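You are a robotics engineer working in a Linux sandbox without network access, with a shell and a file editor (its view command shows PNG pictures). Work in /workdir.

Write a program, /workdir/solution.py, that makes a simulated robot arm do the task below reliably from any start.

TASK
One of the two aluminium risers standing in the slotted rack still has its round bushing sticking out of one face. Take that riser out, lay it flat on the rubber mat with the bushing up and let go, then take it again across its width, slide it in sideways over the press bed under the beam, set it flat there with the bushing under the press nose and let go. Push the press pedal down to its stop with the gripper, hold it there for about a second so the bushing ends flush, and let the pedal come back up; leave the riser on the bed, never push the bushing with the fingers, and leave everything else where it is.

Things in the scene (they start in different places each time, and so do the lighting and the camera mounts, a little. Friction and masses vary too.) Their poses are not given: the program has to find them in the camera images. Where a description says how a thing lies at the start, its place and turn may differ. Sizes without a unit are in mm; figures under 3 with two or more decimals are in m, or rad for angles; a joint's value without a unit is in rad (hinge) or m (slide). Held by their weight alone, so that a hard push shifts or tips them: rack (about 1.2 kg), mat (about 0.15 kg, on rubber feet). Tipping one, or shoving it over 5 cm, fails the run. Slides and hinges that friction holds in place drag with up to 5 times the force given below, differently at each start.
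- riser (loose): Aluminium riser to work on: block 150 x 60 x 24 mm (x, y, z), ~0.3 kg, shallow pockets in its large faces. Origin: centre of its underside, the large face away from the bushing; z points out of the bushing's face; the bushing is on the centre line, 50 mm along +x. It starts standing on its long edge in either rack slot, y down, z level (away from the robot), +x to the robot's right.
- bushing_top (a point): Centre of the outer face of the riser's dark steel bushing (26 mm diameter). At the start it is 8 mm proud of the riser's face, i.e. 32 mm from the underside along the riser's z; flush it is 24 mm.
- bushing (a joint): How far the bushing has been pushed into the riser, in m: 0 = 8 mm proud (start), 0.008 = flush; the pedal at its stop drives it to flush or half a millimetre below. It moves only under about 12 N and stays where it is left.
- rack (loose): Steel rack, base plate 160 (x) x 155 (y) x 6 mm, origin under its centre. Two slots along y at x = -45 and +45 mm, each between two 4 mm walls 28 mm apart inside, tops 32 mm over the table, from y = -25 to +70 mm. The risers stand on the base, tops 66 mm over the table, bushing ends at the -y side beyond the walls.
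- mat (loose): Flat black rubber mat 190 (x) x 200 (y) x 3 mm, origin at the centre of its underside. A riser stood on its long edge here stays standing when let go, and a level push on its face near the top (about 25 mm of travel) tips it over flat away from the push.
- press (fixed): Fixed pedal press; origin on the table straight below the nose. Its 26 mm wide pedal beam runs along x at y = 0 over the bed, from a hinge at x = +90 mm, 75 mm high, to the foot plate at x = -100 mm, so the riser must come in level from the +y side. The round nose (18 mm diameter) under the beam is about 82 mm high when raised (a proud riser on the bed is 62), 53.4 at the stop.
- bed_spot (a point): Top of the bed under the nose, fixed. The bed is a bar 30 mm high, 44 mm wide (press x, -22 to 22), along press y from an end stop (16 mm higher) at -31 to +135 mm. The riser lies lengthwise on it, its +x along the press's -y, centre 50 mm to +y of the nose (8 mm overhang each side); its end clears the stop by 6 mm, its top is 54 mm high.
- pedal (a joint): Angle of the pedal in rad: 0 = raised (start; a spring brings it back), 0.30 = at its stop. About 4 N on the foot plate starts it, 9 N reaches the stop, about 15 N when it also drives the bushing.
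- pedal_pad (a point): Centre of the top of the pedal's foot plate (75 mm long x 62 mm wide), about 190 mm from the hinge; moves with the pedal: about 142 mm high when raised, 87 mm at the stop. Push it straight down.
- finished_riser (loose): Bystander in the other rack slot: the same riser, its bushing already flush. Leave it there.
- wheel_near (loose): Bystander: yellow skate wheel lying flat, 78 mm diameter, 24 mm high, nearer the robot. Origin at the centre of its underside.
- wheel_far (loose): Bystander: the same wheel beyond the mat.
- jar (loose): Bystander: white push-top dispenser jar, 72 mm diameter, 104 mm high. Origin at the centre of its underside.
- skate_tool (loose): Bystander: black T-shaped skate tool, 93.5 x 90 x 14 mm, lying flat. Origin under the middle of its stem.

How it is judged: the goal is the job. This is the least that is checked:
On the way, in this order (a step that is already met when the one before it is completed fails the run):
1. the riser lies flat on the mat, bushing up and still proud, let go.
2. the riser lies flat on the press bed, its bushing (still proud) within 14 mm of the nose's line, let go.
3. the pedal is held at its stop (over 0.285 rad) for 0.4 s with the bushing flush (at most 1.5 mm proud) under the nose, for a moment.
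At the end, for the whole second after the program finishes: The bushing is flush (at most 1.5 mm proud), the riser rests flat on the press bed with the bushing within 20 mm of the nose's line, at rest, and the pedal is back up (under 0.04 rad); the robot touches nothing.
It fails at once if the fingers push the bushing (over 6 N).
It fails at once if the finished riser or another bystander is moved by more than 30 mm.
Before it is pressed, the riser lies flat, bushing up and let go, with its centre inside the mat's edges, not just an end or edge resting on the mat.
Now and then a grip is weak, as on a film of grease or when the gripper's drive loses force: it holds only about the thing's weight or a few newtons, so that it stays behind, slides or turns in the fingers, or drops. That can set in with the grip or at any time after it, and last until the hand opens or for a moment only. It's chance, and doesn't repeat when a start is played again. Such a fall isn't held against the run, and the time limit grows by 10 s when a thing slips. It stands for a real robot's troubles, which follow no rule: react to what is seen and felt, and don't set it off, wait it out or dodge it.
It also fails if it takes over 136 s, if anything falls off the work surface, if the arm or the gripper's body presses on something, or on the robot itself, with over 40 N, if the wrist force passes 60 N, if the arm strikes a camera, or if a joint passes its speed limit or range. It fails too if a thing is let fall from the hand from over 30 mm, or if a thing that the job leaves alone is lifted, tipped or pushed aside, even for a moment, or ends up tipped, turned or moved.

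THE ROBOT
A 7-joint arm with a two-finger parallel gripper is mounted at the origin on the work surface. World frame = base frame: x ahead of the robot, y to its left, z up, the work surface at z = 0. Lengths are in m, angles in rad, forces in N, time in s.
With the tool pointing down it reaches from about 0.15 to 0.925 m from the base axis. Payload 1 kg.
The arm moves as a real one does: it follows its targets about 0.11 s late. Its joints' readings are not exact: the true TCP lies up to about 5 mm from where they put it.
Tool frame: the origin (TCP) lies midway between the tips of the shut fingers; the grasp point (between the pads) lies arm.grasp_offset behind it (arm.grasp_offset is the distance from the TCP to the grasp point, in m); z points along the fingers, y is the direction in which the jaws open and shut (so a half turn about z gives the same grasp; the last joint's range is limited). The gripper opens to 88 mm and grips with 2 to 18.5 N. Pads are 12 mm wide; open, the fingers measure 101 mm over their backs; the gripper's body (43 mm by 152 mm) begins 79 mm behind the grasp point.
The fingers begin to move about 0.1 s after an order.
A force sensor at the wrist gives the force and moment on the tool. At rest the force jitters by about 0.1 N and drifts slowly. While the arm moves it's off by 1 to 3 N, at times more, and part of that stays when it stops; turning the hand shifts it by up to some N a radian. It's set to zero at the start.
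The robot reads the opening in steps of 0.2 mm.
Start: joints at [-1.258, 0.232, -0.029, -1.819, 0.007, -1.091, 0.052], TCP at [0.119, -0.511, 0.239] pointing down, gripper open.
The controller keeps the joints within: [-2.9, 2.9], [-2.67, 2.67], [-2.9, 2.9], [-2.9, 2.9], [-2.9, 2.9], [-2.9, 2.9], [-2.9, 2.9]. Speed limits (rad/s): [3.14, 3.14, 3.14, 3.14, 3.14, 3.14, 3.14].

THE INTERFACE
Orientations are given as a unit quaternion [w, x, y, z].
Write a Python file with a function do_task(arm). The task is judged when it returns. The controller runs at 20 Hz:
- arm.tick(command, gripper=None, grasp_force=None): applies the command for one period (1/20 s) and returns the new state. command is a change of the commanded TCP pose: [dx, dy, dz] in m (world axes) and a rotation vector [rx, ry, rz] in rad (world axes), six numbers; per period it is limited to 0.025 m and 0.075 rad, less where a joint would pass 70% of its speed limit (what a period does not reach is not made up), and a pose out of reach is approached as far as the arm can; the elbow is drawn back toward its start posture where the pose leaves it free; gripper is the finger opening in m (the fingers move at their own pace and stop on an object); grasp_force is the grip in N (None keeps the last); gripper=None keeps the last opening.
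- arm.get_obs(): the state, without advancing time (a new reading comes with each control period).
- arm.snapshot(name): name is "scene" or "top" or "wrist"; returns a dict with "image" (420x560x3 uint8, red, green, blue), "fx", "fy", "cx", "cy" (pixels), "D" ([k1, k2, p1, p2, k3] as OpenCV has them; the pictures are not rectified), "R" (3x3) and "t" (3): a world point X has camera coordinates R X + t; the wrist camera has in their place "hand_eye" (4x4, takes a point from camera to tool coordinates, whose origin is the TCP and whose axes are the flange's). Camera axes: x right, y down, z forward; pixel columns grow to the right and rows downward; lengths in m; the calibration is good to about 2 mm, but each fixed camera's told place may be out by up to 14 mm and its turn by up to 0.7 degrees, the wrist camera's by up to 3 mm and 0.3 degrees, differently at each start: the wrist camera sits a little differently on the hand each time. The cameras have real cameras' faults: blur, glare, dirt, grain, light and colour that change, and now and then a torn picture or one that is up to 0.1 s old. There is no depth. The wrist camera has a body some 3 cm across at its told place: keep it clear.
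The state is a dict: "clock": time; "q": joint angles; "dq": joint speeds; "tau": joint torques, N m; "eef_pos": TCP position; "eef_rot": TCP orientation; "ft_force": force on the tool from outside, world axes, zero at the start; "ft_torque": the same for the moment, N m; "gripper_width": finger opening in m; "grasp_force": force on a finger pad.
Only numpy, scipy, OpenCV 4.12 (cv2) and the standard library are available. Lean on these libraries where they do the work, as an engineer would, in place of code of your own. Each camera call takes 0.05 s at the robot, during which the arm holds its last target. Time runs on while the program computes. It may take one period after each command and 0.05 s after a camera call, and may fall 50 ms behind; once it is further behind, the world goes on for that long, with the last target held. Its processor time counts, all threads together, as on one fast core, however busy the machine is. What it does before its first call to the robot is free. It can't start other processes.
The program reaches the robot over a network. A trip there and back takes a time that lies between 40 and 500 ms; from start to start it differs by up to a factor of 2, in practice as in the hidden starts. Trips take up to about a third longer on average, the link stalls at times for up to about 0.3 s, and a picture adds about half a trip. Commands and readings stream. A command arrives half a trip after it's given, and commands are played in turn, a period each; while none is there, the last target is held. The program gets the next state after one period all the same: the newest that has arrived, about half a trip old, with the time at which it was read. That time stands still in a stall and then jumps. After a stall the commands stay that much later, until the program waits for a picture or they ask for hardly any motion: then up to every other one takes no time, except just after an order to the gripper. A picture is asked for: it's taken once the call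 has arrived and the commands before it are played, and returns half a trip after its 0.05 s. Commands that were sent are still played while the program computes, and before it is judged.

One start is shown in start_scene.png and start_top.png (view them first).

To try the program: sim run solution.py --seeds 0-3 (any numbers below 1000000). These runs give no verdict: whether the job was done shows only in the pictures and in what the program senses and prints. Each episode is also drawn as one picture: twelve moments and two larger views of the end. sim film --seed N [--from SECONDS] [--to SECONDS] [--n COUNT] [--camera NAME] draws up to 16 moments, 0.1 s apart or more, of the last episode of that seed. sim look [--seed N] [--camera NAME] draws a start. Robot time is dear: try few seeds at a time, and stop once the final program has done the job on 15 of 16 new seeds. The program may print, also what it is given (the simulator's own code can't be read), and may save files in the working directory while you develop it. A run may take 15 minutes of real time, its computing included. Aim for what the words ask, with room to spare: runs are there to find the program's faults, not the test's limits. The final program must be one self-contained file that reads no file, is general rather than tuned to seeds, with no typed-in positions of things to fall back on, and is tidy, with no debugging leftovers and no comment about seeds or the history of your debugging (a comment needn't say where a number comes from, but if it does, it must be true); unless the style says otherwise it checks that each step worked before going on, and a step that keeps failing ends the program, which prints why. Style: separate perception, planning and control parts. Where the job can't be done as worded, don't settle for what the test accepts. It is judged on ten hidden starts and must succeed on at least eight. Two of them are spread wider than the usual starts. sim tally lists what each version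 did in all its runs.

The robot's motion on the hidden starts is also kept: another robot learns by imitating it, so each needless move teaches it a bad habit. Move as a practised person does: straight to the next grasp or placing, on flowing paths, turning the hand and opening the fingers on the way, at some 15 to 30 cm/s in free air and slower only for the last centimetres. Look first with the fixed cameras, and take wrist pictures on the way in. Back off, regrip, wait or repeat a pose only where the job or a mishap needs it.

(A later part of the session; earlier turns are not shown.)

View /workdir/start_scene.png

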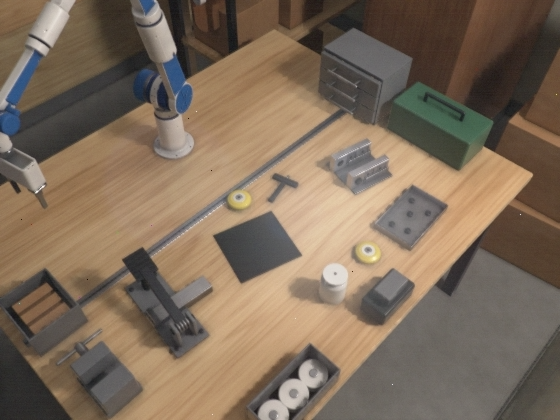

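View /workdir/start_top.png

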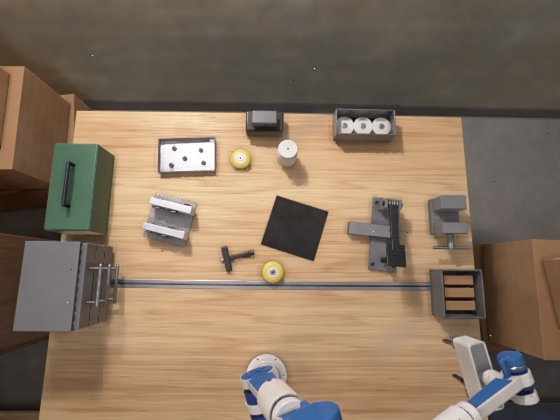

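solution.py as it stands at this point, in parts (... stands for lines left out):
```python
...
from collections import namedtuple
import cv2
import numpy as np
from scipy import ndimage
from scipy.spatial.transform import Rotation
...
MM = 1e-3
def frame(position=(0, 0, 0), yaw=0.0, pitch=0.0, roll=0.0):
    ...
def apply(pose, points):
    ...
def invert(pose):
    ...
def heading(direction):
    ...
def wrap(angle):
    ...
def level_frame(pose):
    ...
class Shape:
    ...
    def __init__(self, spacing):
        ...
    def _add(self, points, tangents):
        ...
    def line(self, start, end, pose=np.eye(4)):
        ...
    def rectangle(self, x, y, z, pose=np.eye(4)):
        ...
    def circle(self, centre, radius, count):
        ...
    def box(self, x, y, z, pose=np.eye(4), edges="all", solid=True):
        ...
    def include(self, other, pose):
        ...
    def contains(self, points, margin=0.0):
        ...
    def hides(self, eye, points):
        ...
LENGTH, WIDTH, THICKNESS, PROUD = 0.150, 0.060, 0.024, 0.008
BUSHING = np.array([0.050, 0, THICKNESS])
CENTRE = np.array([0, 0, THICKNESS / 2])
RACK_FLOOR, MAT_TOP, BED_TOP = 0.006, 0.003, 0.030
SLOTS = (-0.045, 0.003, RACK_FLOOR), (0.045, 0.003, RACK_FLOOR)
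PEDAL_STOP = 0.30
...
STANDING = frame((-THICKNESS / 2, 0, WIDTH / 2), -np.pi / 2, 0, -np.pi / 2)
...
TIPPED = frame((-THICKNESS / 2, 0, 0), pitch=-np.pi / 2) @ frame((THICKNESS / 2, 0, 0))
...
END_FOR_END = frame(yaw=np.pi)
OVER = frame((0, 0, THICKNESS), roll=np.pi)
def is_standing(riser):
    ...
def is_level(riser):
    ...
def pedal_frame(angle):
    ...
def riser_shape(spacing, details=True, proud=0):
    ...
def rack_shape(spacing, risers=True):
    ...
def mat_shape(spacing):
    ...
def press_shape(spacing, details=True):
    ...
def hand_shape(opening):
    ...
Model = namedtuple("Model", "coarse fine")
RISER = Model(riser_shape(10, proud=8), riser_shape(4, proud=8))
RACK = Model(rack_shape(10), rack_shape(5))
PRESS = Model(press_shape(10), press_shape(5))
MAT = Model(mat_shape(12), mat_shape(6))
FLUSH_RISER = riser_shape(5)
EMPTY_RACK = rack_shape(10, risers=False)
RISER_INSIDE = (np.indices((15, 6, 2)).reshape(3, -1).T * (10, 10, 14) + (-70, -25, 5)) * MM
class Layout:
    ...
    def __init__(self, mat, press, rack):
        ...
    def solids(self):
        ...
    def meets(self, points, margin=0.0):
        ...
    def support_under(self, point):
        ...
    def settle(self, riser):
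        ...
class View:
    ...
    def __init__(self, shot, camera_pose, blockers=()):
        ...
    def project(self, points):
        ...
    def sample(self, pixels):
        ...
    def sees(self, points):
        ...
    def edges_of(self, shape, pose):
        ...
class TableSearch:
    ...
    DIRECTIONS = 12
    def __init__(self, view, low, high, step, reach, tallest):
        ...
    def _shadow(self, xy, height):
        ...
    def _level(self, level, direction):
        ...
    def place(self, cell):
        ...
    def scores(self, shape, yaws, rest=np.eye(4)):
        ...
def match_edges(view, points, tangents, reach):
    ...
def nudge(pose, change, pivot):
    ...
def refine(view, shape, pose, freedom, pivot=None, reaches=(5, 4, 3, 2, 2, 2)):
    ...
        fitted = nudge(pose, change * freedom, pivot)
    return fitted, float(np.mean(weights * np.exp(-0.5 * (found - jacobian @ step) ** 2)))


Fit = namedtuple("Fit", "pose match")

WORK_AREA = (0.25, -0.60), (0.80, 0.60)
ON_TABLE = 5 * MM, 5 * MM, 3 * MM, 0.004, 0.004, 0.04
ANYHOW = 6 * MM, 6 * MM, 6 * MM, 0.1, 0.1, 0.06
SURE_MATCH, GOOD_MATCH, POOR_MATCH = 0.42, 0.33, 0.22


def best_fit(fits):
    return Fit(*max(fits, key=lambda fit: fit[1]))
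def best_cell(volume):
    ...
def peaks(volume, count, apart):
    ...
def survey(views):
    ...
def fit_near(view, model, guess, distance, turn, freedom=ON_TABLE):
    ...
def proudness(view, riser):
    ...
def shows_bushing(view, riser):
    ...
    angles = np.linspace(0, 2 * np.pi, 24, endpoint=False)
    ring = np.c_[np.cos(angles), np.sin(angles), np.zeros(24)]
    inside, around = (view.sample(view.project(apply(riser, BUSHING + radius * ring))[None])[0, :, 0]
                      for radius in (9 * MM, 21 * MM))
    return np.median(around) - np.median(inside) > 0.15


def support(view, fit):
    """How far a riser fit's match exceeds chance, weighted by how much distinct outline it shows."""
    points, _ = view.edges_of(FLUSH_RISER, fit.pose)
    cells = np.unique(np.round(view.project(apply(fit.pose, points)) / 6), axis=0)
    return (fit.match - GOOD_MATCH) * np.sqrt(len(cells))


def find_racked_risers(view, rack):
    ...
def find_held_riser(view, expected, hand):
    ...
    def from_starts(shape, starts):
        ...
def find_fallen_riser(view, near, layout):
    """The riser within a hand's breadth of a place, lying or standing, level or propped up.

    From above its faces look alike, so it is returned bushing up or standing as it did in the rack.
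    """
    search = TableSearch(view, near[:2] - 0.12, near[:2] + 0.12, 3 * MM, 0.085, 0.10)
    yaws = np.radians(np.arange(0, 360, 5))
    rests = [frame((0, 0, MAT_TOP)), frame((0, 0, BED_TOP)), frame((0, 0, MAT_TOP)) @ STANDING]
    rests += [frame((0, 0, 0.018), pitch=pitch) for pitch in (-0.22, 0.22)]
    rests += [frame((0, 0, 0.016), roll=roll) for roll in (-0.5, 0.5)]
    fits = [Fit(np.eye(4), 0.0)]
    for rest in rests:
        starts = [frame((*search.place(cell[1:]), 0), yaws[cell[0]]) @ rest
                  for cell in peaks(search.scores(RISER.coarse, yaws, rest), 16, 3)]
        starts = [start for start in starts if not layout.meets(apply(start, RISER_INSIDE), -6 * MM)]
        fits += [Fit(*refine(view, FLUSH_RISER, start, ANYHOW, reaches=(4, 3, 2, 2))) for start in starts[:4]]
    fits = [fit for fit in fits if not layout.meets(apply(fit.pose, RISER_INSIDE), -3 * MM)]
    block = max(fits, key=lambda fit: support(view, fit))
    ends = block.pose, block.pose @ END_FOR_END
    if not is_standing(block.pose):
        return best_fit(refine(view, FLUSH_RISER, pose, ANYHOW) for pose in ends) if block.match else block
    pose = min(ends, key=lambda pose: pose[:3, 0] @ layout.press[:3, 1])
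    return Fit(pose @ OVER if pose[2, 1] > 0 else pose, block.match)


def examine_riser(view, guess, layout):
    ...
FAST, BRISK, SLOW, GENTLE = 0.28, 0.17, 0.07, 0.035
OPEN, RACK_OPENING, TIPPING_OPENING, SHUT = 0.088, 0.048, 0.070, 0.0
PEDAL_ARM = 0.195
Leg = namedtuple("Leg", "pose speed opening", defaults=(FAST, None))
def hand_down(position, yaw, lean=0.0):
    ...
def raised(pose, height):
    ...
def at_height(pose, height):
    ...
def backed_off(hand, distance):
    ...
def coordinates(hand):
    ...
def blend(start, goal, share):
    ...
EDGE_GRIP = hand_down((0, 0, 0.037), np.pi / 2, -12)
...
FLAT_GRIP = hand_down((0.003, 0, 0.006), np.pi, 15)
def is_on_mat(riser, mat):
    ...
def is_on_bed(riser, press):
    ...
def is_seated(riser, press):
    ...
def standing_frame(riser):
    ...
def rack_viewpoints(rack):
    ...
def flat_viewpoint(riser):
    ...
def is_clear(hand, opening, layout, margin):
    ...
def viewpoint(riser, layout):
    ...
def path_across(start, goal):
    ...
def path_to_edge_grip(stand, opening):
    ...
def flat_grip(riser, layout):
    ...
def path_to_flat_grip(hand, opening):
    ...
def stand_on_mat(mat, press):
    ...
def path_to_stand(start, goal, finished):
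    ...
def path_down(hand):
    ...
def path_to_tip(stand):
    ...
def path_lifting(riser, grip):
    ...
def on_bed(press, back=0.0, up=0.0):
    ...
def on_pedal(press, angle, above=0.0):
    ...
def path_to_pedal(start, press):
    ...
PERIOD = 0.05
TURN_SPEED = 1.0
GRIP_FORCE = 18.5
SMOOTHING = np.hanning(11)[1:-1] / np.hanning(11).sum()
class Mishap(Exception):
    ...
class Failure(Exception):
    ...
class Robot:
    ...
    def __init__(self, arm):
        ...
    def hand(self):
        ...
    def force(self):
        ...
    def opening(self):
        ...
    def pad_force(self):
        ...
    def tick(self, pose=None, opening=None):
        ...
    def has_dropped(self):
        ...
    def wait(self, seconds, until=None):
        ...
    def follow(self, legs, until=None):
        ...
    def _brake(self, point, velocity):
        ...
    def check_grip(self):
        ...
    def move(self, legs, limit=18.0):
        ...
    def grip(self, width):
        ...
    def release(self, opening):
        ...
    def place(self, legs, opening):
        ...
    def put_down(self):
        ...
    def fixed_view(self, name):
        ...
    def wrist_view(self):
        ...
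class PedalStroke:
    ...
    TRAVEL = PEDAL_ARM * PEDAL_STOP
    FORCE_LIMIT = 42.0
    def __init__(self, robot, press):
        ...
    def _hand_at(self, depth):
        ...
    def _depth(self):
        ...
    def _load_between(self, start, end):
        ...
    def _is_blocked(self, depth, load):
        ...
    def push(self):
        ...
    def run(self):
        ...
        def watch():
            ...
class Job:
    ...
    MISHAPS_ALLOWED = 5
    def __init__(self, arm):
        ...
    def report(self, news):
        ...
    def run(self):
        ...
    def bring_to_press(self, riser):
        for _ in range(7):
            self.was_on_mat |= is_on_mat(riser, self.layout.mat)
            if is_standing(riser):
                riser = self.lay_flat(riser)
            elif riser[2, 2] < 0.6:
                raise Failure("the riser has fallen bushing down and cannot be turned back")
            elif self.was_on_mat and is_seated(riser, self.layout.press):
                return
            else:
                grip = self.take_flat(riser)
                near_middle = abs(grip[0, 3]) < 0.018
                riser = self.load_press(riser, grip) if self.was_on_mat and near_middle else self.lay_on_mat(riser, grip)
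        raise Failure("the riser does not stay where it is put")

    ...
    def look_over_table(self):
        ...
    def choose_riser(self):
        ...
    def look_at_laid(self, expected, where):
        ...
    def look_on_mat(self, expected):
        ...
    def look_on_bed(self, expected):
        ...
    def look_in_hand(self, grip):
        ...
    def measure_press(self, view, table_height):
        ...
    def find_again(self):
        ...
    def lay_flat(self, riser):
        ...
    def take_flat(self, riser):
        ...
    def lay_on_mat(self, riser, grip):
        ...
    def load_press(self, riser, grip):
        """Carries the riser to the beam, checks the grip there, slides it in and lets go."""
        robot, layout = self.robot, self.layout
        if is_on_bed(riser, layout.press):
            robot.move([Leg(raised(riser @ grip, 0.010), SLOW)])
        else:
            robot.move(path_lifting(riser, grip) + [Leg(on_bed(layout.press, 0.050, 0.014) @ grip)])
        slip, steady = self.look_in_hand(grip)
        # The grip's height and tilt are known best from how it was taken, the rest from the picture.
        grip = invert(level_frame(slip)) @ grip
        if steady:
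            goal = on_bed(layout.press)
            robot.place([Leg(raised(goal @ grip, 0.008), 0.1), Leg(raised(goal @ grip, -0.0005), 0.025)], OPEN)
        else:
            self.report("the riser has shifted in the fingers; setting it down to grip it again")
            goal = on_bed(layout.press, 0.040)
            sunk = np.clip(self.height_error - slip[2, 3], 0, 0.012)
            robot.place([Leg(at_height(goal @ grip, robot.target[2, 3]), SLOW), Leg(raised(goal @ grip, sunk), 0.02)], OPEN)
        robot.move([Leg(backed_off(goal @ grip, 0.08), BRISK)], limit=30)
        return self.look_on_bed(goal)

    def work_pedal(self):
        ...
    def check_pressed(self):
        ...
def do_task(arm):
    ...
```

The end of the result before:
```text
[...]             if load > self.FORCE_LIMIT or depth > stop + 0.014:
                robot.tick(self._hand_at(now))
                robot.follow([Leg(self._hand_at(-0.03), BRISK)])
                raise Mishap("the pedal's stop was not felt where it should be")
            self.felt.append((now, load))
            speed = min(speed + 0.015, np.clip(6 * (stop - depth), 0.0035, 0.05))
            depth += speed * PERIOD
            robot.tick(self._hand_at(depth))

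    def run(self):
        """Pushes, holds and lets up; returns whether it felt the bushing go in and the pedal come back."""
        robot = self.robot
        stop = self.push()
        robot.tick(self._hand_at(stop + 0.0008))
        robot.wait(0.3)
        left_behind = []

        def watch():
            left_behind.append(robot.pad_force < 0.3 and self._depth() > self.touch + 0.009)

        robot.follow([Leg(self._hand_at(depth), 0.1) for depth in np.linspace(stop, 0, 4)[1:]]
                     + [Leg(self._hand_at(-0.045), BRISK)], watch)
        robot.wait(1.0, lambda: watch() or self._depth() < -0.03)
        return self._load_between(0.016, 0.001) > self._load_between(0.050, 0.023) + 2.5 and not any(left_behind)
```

```bash
cd /workdir; python3 - <<'E'
s=open('solution.py').read()
def rep(a,b,n=1):
    global s
    assert s.count(a)==n,(a,s.count(a)); s=s.replace(a,b)
rep('''                near_middle = abs(grip[0, 3]) < 0.018
                riser = self.load_press(riser, grip) if self.was_on_mat and near_middle else self.lay_on_mat(riser, grip)
''','''                balanced = abs(grip[0, 3]) < 0.018
                step = self.load_press if self.was_on_mat and balanced else self.lay_on_mat
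                riser = step(riser, grip)
''')
rep('''            robot.place([Leg(at_height(goal @ grip, robot.target[2, 3]), SLOW), Leg(raised(goal @ grip, sunk), 0.02)], OPEN)
''','''            over = at_height(goal @ grip, robot.target[2, 3])
            robot.place([Leg(over, SLOW), Leg(raised(goal @ grip, sunk), 0.02)], OPEN)
''')
rep("ON_TABLE = 5","# How far a guess may be out along x, y, z and about them.\nON_TABLE = 5")
rep("def support(view, fit)","def credit(view, fit)"); rep("support(view, fit))","credit(view, fit))")
open('solution.py','w').write(s)
E
awk 'length>120' solution.py; wc -l solution.py; sim run solution.py --seeds 100-105
```

```text
1235 solution.py
seed 100: ran (31.55 s, 1.02 s of it while the program computed)
  peaks (forces smoothed over 0.04 s; joint_speed as a share of its limit): {'wrist_N': 26.68, 'joint_speed': 0.37}
  printed:
    Done: the bushing is pressed flush and the riser lies on the bed.
seed 101: ran (29.52 s, 1.0 s of it while the program computed)
  peaks (forces smoothed over 0.04 s; joint_speed as a share of its limit): {'wrist_N': 30.37, 'joint_speed': 0.35}
  printed:
    Done: the bushing is pressed flush and the riser lies on the bed.
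seed 102: ran (28.54 s, 0.95 s of it while the program computed)
  peaks (forces smoothed over 0.04 s; joint_speed as a share of its limit): {'wrist_N': 30.33, 'joint_speed': 0.35}
  printed:
    Done: the bushing is pressed flush and the riser lies on the bed.
seed 103: ran (33.97 s, 1.29 s of it while the program computed)
  peaks (forces smoothed over 0.04 s; joint_speed as a share of its limit): {'wrist_N': 24.95, 'joint_speed': 0.33}
  printed:
    17.1 s: the riser has shifted in the fingers; setting it down to grip it again
    Done: the bushing is pressed flush and the riser lies on the bed.
seed 104: ran (27.65 s, 0.92 s of it while the program computed)
  peaks (forces smoothed over 0.04 s; joint_speed as a share of its limit): {'wrist_N': 25.4, 'joint_speed': 0.37}
  printed:
    Done: the bushing is pressed flush and the riser lies on the bed.
seed 105: ran (28.17 s, 0.87 s of it while the program computed)
  peaks (forces smoothed over 0.04 s; joint_speed as a share of its limit): {'wrist_N': 32.71, 'joint_speed': 0.34}
  printed:
    Done: the bushing is pressed flush and the riser lies on the bed.
seed 100 drawn, picture: /workdir/pics/film_27_100.png
seed 101 drawn, picture: /workdir/pics/film_27_101.png
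seed 102 drawn, picture: /workdir/pics/film_27_102.png
seed 103 drawn, picture: /workdir/pics/film_27_103.png
seed 104 drawn, picture: /workdir/pics/film_27_104.png
seed 105 drawn, picture: /workdir/pics/film_27_105.png
6 run
```

```bash
cd /workdir; sim film --seed 103 --from 14 --to 21.5 --n 12 --camera wrist; sim run solution.py --seeds 106-110; cp pics/part_*_103.png a.png
```

View /workdir/a.png

```text
picture: /workdir/pics/part_2_103.png
seed 106: ran (28.88 s, 0.95 s of it while the program computed)
  peaks (forces smoothed over 0.04 s; joint_speed as a share of its limit): {'wrist_N': 27.68, 'joint_speed': 0.46}
  printed:
    Done: the bushing is pressed flush and the riser lies on the bed.
seed 107: ran (28.91 s, 1.03 s of it while the program computed)
  peaks (forces smoothed over 0.04 s; joint_speed as a share of its limit): {'wrist_N': 27.64, 'joint_speed': 0.37}
  printed:
    Done: the bushing is pressed flush and the riser lies on the bed.
seed 108: ran (31.44 s, 0.93 s of it while the program computed)
  peaks (forces smoothed over 0.04 s; joint_speed as a share of its limit): {'wrist_N': 31.27, 'joint_speed': 0.33}
  printed:
    Done: the bushing is pressed flush and the riser lies on the bed.
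seed 109: ran (27.84 s, 0.97 s of it while the program computed)
  peaks (forces smoothed over 0.04 s; joint_speed as a share of its limit): {'wrist_N': 27.99, 'joint_speed': 0.34}
  printed:
    Done: the bushing is pressed flush and the riser lies on the bed.
seed 110: ran (46.43 s, 2.32 s of it while the program computed)
  peaks (forces smoothed over 0.04 s; joint_speed as a share of its limit): {'wrist_N': 27.36, 'joint_speed': 0.35}
  printed:
    9.5 s: the riser slipped from the fingers
    24.8 s: the riser slipped from the fingers
    Done: the bushing is pressed flush and the riser lies on the bed.
seed 106 drawn, picture: /workdir/pics/film_32_106.png
seed 107 drawn, picture: /workdir/pics/film_32_107.png
seed 108 drawn, picture: /workdir/pics/film_32_108.png
seed 109 drawn, picture: /workdir/pics/film_32_109.png
seed 110 drawn, picture: /workdir/pics/film_32_110.png
5 run
```

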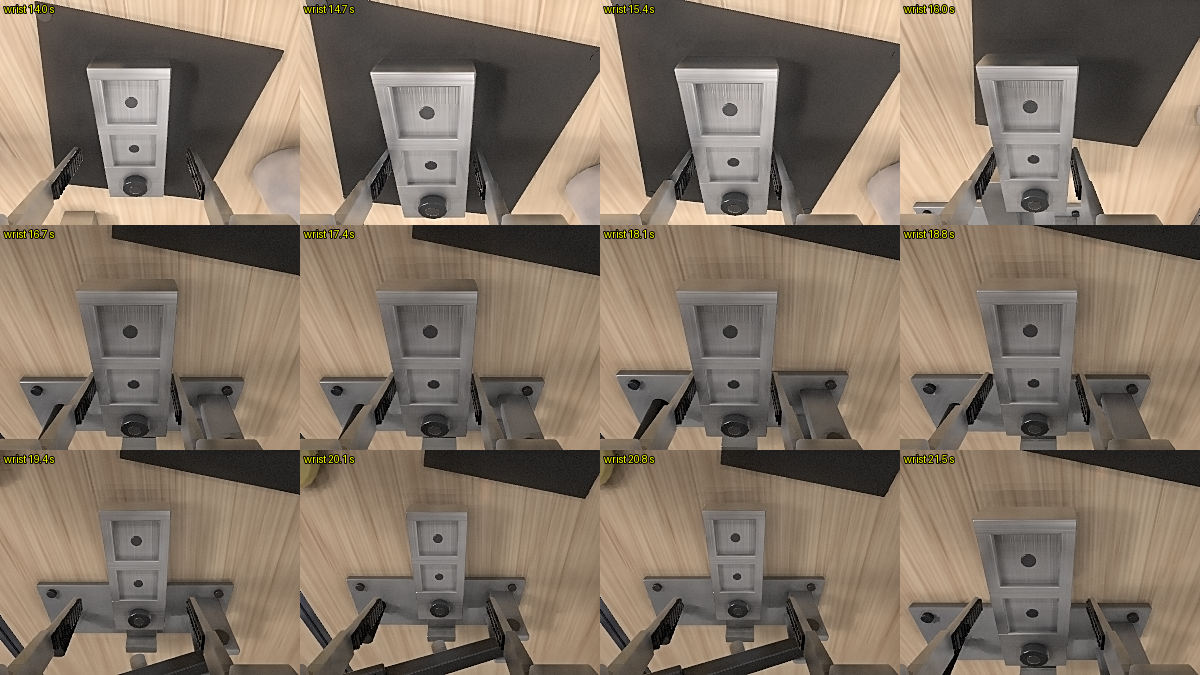

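View /workdir/pics/film_32_110.png

```bash
cd /workdir; sim run solution.py --seeds 111-115; python3 -c "
import cv2,glob,numpy as np
I=[cv2.imread(glob.glob(f'pics/film_*_{s}.png')[0]) for s in range(100,116)]
W=[i[675:1035,130:560] for i in I]; T=[cv2.resize(i[790:1000,680:1110],(430,210)) for i in I]
cv2.imwrite('m.png',np.vstack([np.hstack(W[k:k+4]) for k in range(0,16,4)]));cv2.imwrite('b.png',np.vstack([np.hstack(T[k:k+4]) for k in range(0,16,4)]))"
```

View /workdir/m.png

View /workdir/b.png

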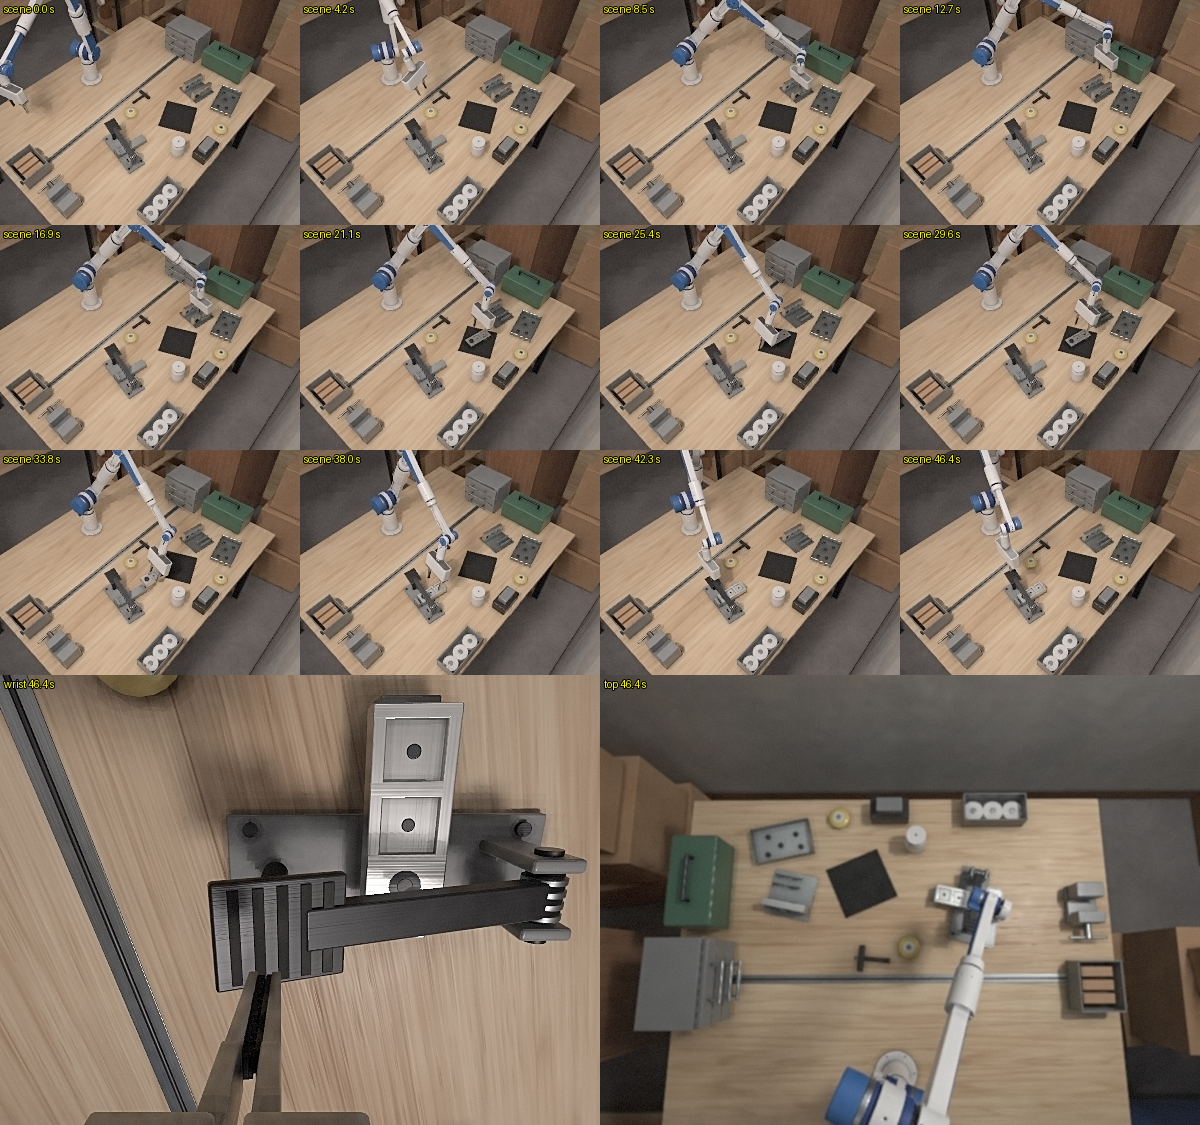

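```text
seed 111: ran (29.93 s, 0.97 s of it while the program computed)
  peaks (forces smoothed over 0.04 s; joint_speed as a share of its limit): {'wrist_N': 34.0, 'joint_speed': 0.52}
  printed:
    Done: the bushing is pressed flush and the riser lies on the bed.
seed 112: ran (28.44 s, 0.99 s of it while the program computed)
  peaks (forces smoothed over 0.04 s; joint_speed as a share of its limit): {'wrist_N': 27.19, 'joint_speed': 0.33}
  printed:
    Done: the bushing is pressed flush and the riser lies on the bed.
seed 113: ran (29.82 s, 0.9 s of it while the program computed)
  peaks (forces smoothed over 0.04 s; joint_speed as a share of its limit): {'wrist_N': 28.31, 'joint_speed': 0.32}
  printed:
    Done: the bushing is pressed flush and the riser lies on the bed.
seed 114: ran (30.42 s, 1.03 s of it while the program computed)
  peaks (forces smoothed over 0.04 s; joint_speed as a share of its limit): {'wrist_N': 28.11, 'joint_speed': 0.43}
  printed:
    Done: the bushing is pressed flush and the riser lies on the bed.
seed 115: ran (28.62 s, 0.9 s of it while the program computed)
  peaks (forces smoothed over 0.04 s; joint_speed as a share of its limit): {'wrist_N': 30.06, 'joint_speed': 0.52}
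  printed:
    Done: the bushing is pressed flush and the riser lies on the bed.
seed 111 drawn, picture: /workdir/pics/film_37_111.png
seed 112 drawn, picture: /workdir/pics/film_37_112.png
seed 113 drawn, picture: /workdir/pics/film_37_113.png
seed 114 drawn, picture: /workdir/pics/film_37_114.png
seed 115 drawn, picture: /workdir/pics/film_37_115.png
5 run
```

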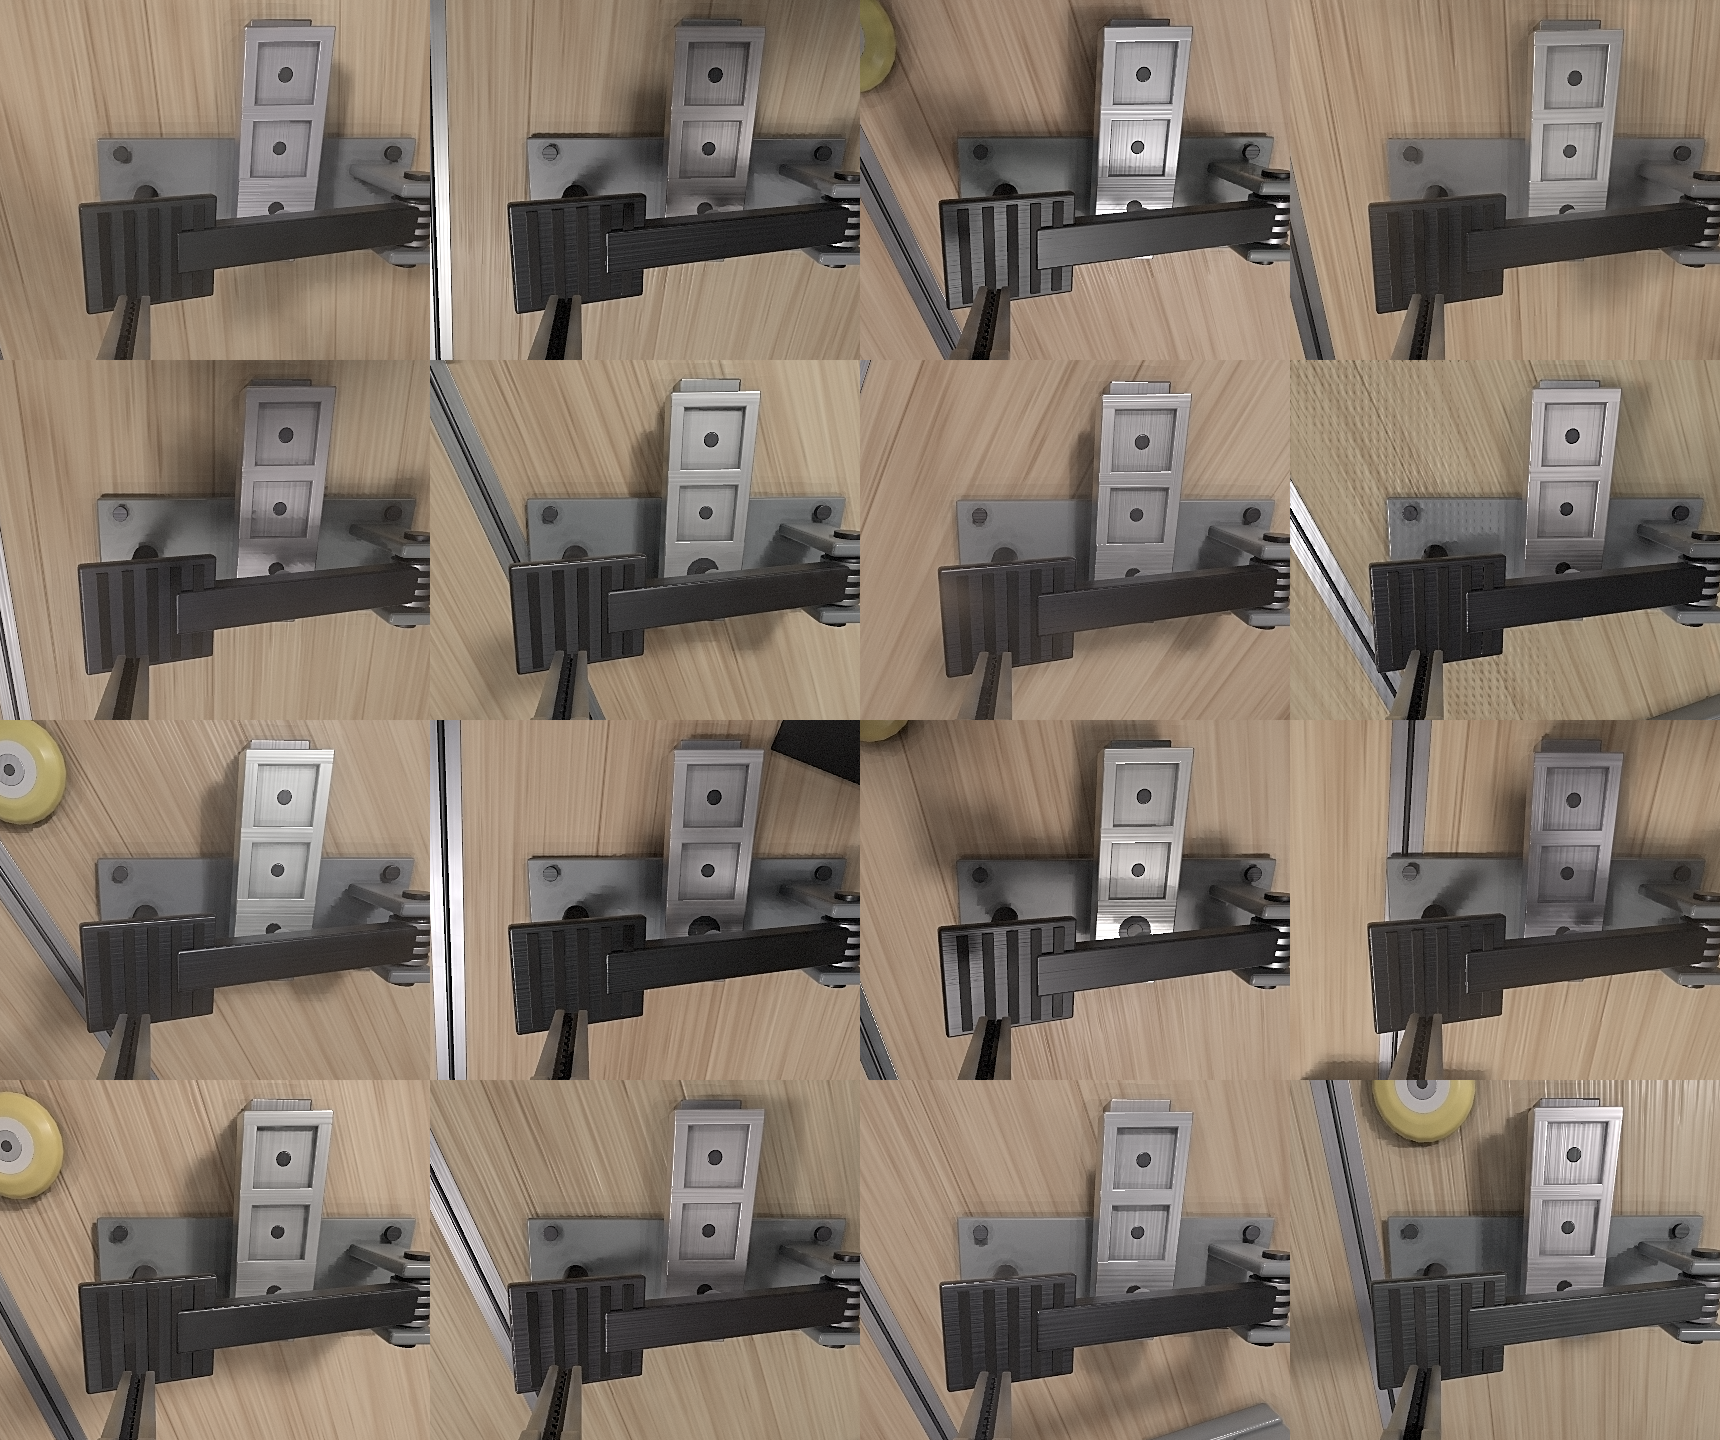

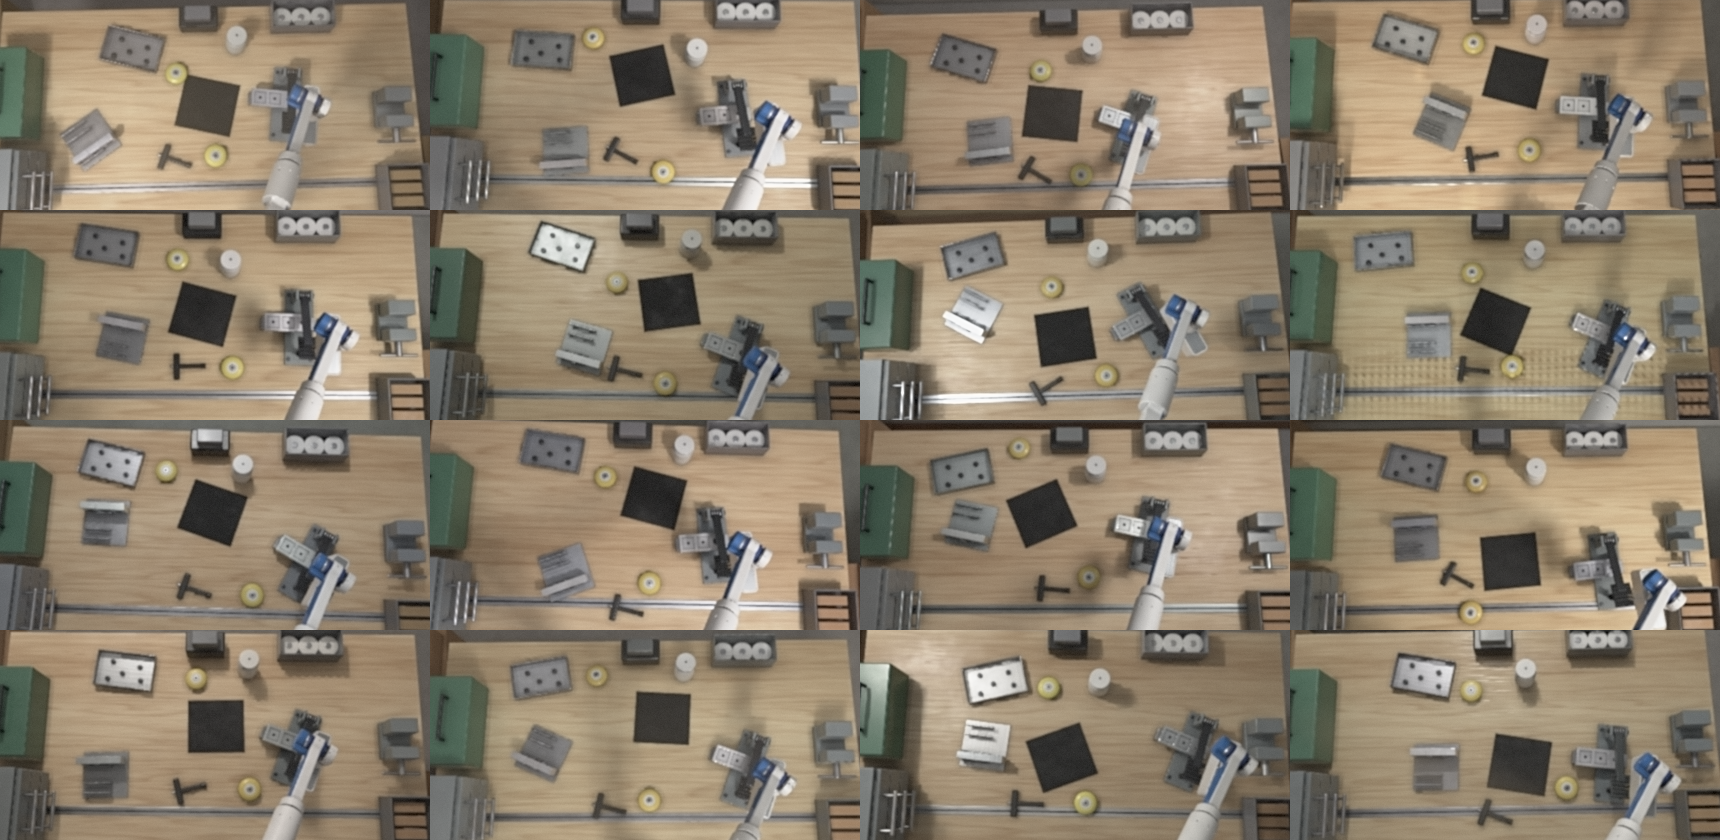

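```bash
cd /workdir; grep -n -i -E "seed|debug|pickle|open\(|TODO" solution.py; grep -n "print(" solution.py; python3 -c "
import ast,re
s=open('solution.py').read()
for n in ast.walk(ast.parse(s)):
    k=n.name if isinstance(n,(ast.FunctionDef,ast.ClassDef)) else n.id if isinstance(n,ast.Name) and n.id.isupper() else None
    if k and len(re.findall(r'\b'+k+r'\b',s))<2: print('unused',k)"; sim tally
```

```text
1020:        print(f"{self.robot.state['clock']:.1f} s: {news}")
1233:        print("Done: the bushing is pressed flush and the riser lies on the bed.")
1235:        print(f"Gave up: {reason}.")
unused do_task
versions 1-2: 2 runs
version 3, dev/v1.py: 1 runs, on seeds 1; peak wrist force 25 N, highest fall 0 mm, largest shift of a thing to be left alone 0 mm
version 4, dev/v1.py: 2 runs, on seeds 1-2; peak wrist force 56 N, highest fall 7 mm, largest shift of a thing to be left alone 673 mm
version 5, dev/traced.py: 3 runs, on seeds 2-4; peak wrist force 26 N, highest fall 7 mm, largest shift of a thing to be left alone 0 mm
version 6, dev/traced.py: 6 runs, on seeds 5-10; peak wrist force 32 N, highest fall 8 mm, largest shift of a thing to be left alone 2 mm
version 7, dev/traced_11.py: 1 runs, on seeds 11; peak wrist force 60 N, highest fall 56 mm, largest shift of a thing to be left alone 0 mm
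version 8, dev/traced_12.py: 1 runs, on seeds 12; peak wrist force 29 N, highest fall 5 mm, largest shift of a thing to be left alone 0 mm
version 9, dev/traced_11.py: 1 runs, on seeds 11; peak wrist force 10 N, highest fall 33 mm, largest shift of a thing to be left alone 0 mm
version 10, dev/traced_13.py: 1 runs, on seeds 13; peak wrist force 5 N, highest fall 65 mm, largest shift of a thing to be left alone 6 mm
version 11, dev/traced_14.py: 1 runs, on seeds 14; peak wrist force 24 N, highest fall 5 mm, largest shift of a thing to be left alone 0 mm
version 12, dev/traced_11.py: 1 runs, on seeds 11; peak wrist force 32 N, highest fall 27 mm, largest shift of a thing to be left alone 0 mm
version 13, dev/traced_15.py: 1 runs, on seeds 15; peak wrist force 51 N, highest fall 28 mm, largest shift of a thing to be left alone 0 mm
version 14, solution.py as it stands: 16 runs, on seeds 100-115; peak wrist force 34 N, highest fall 9 mm, largest shift of a thing to be left alone 0 mm
```

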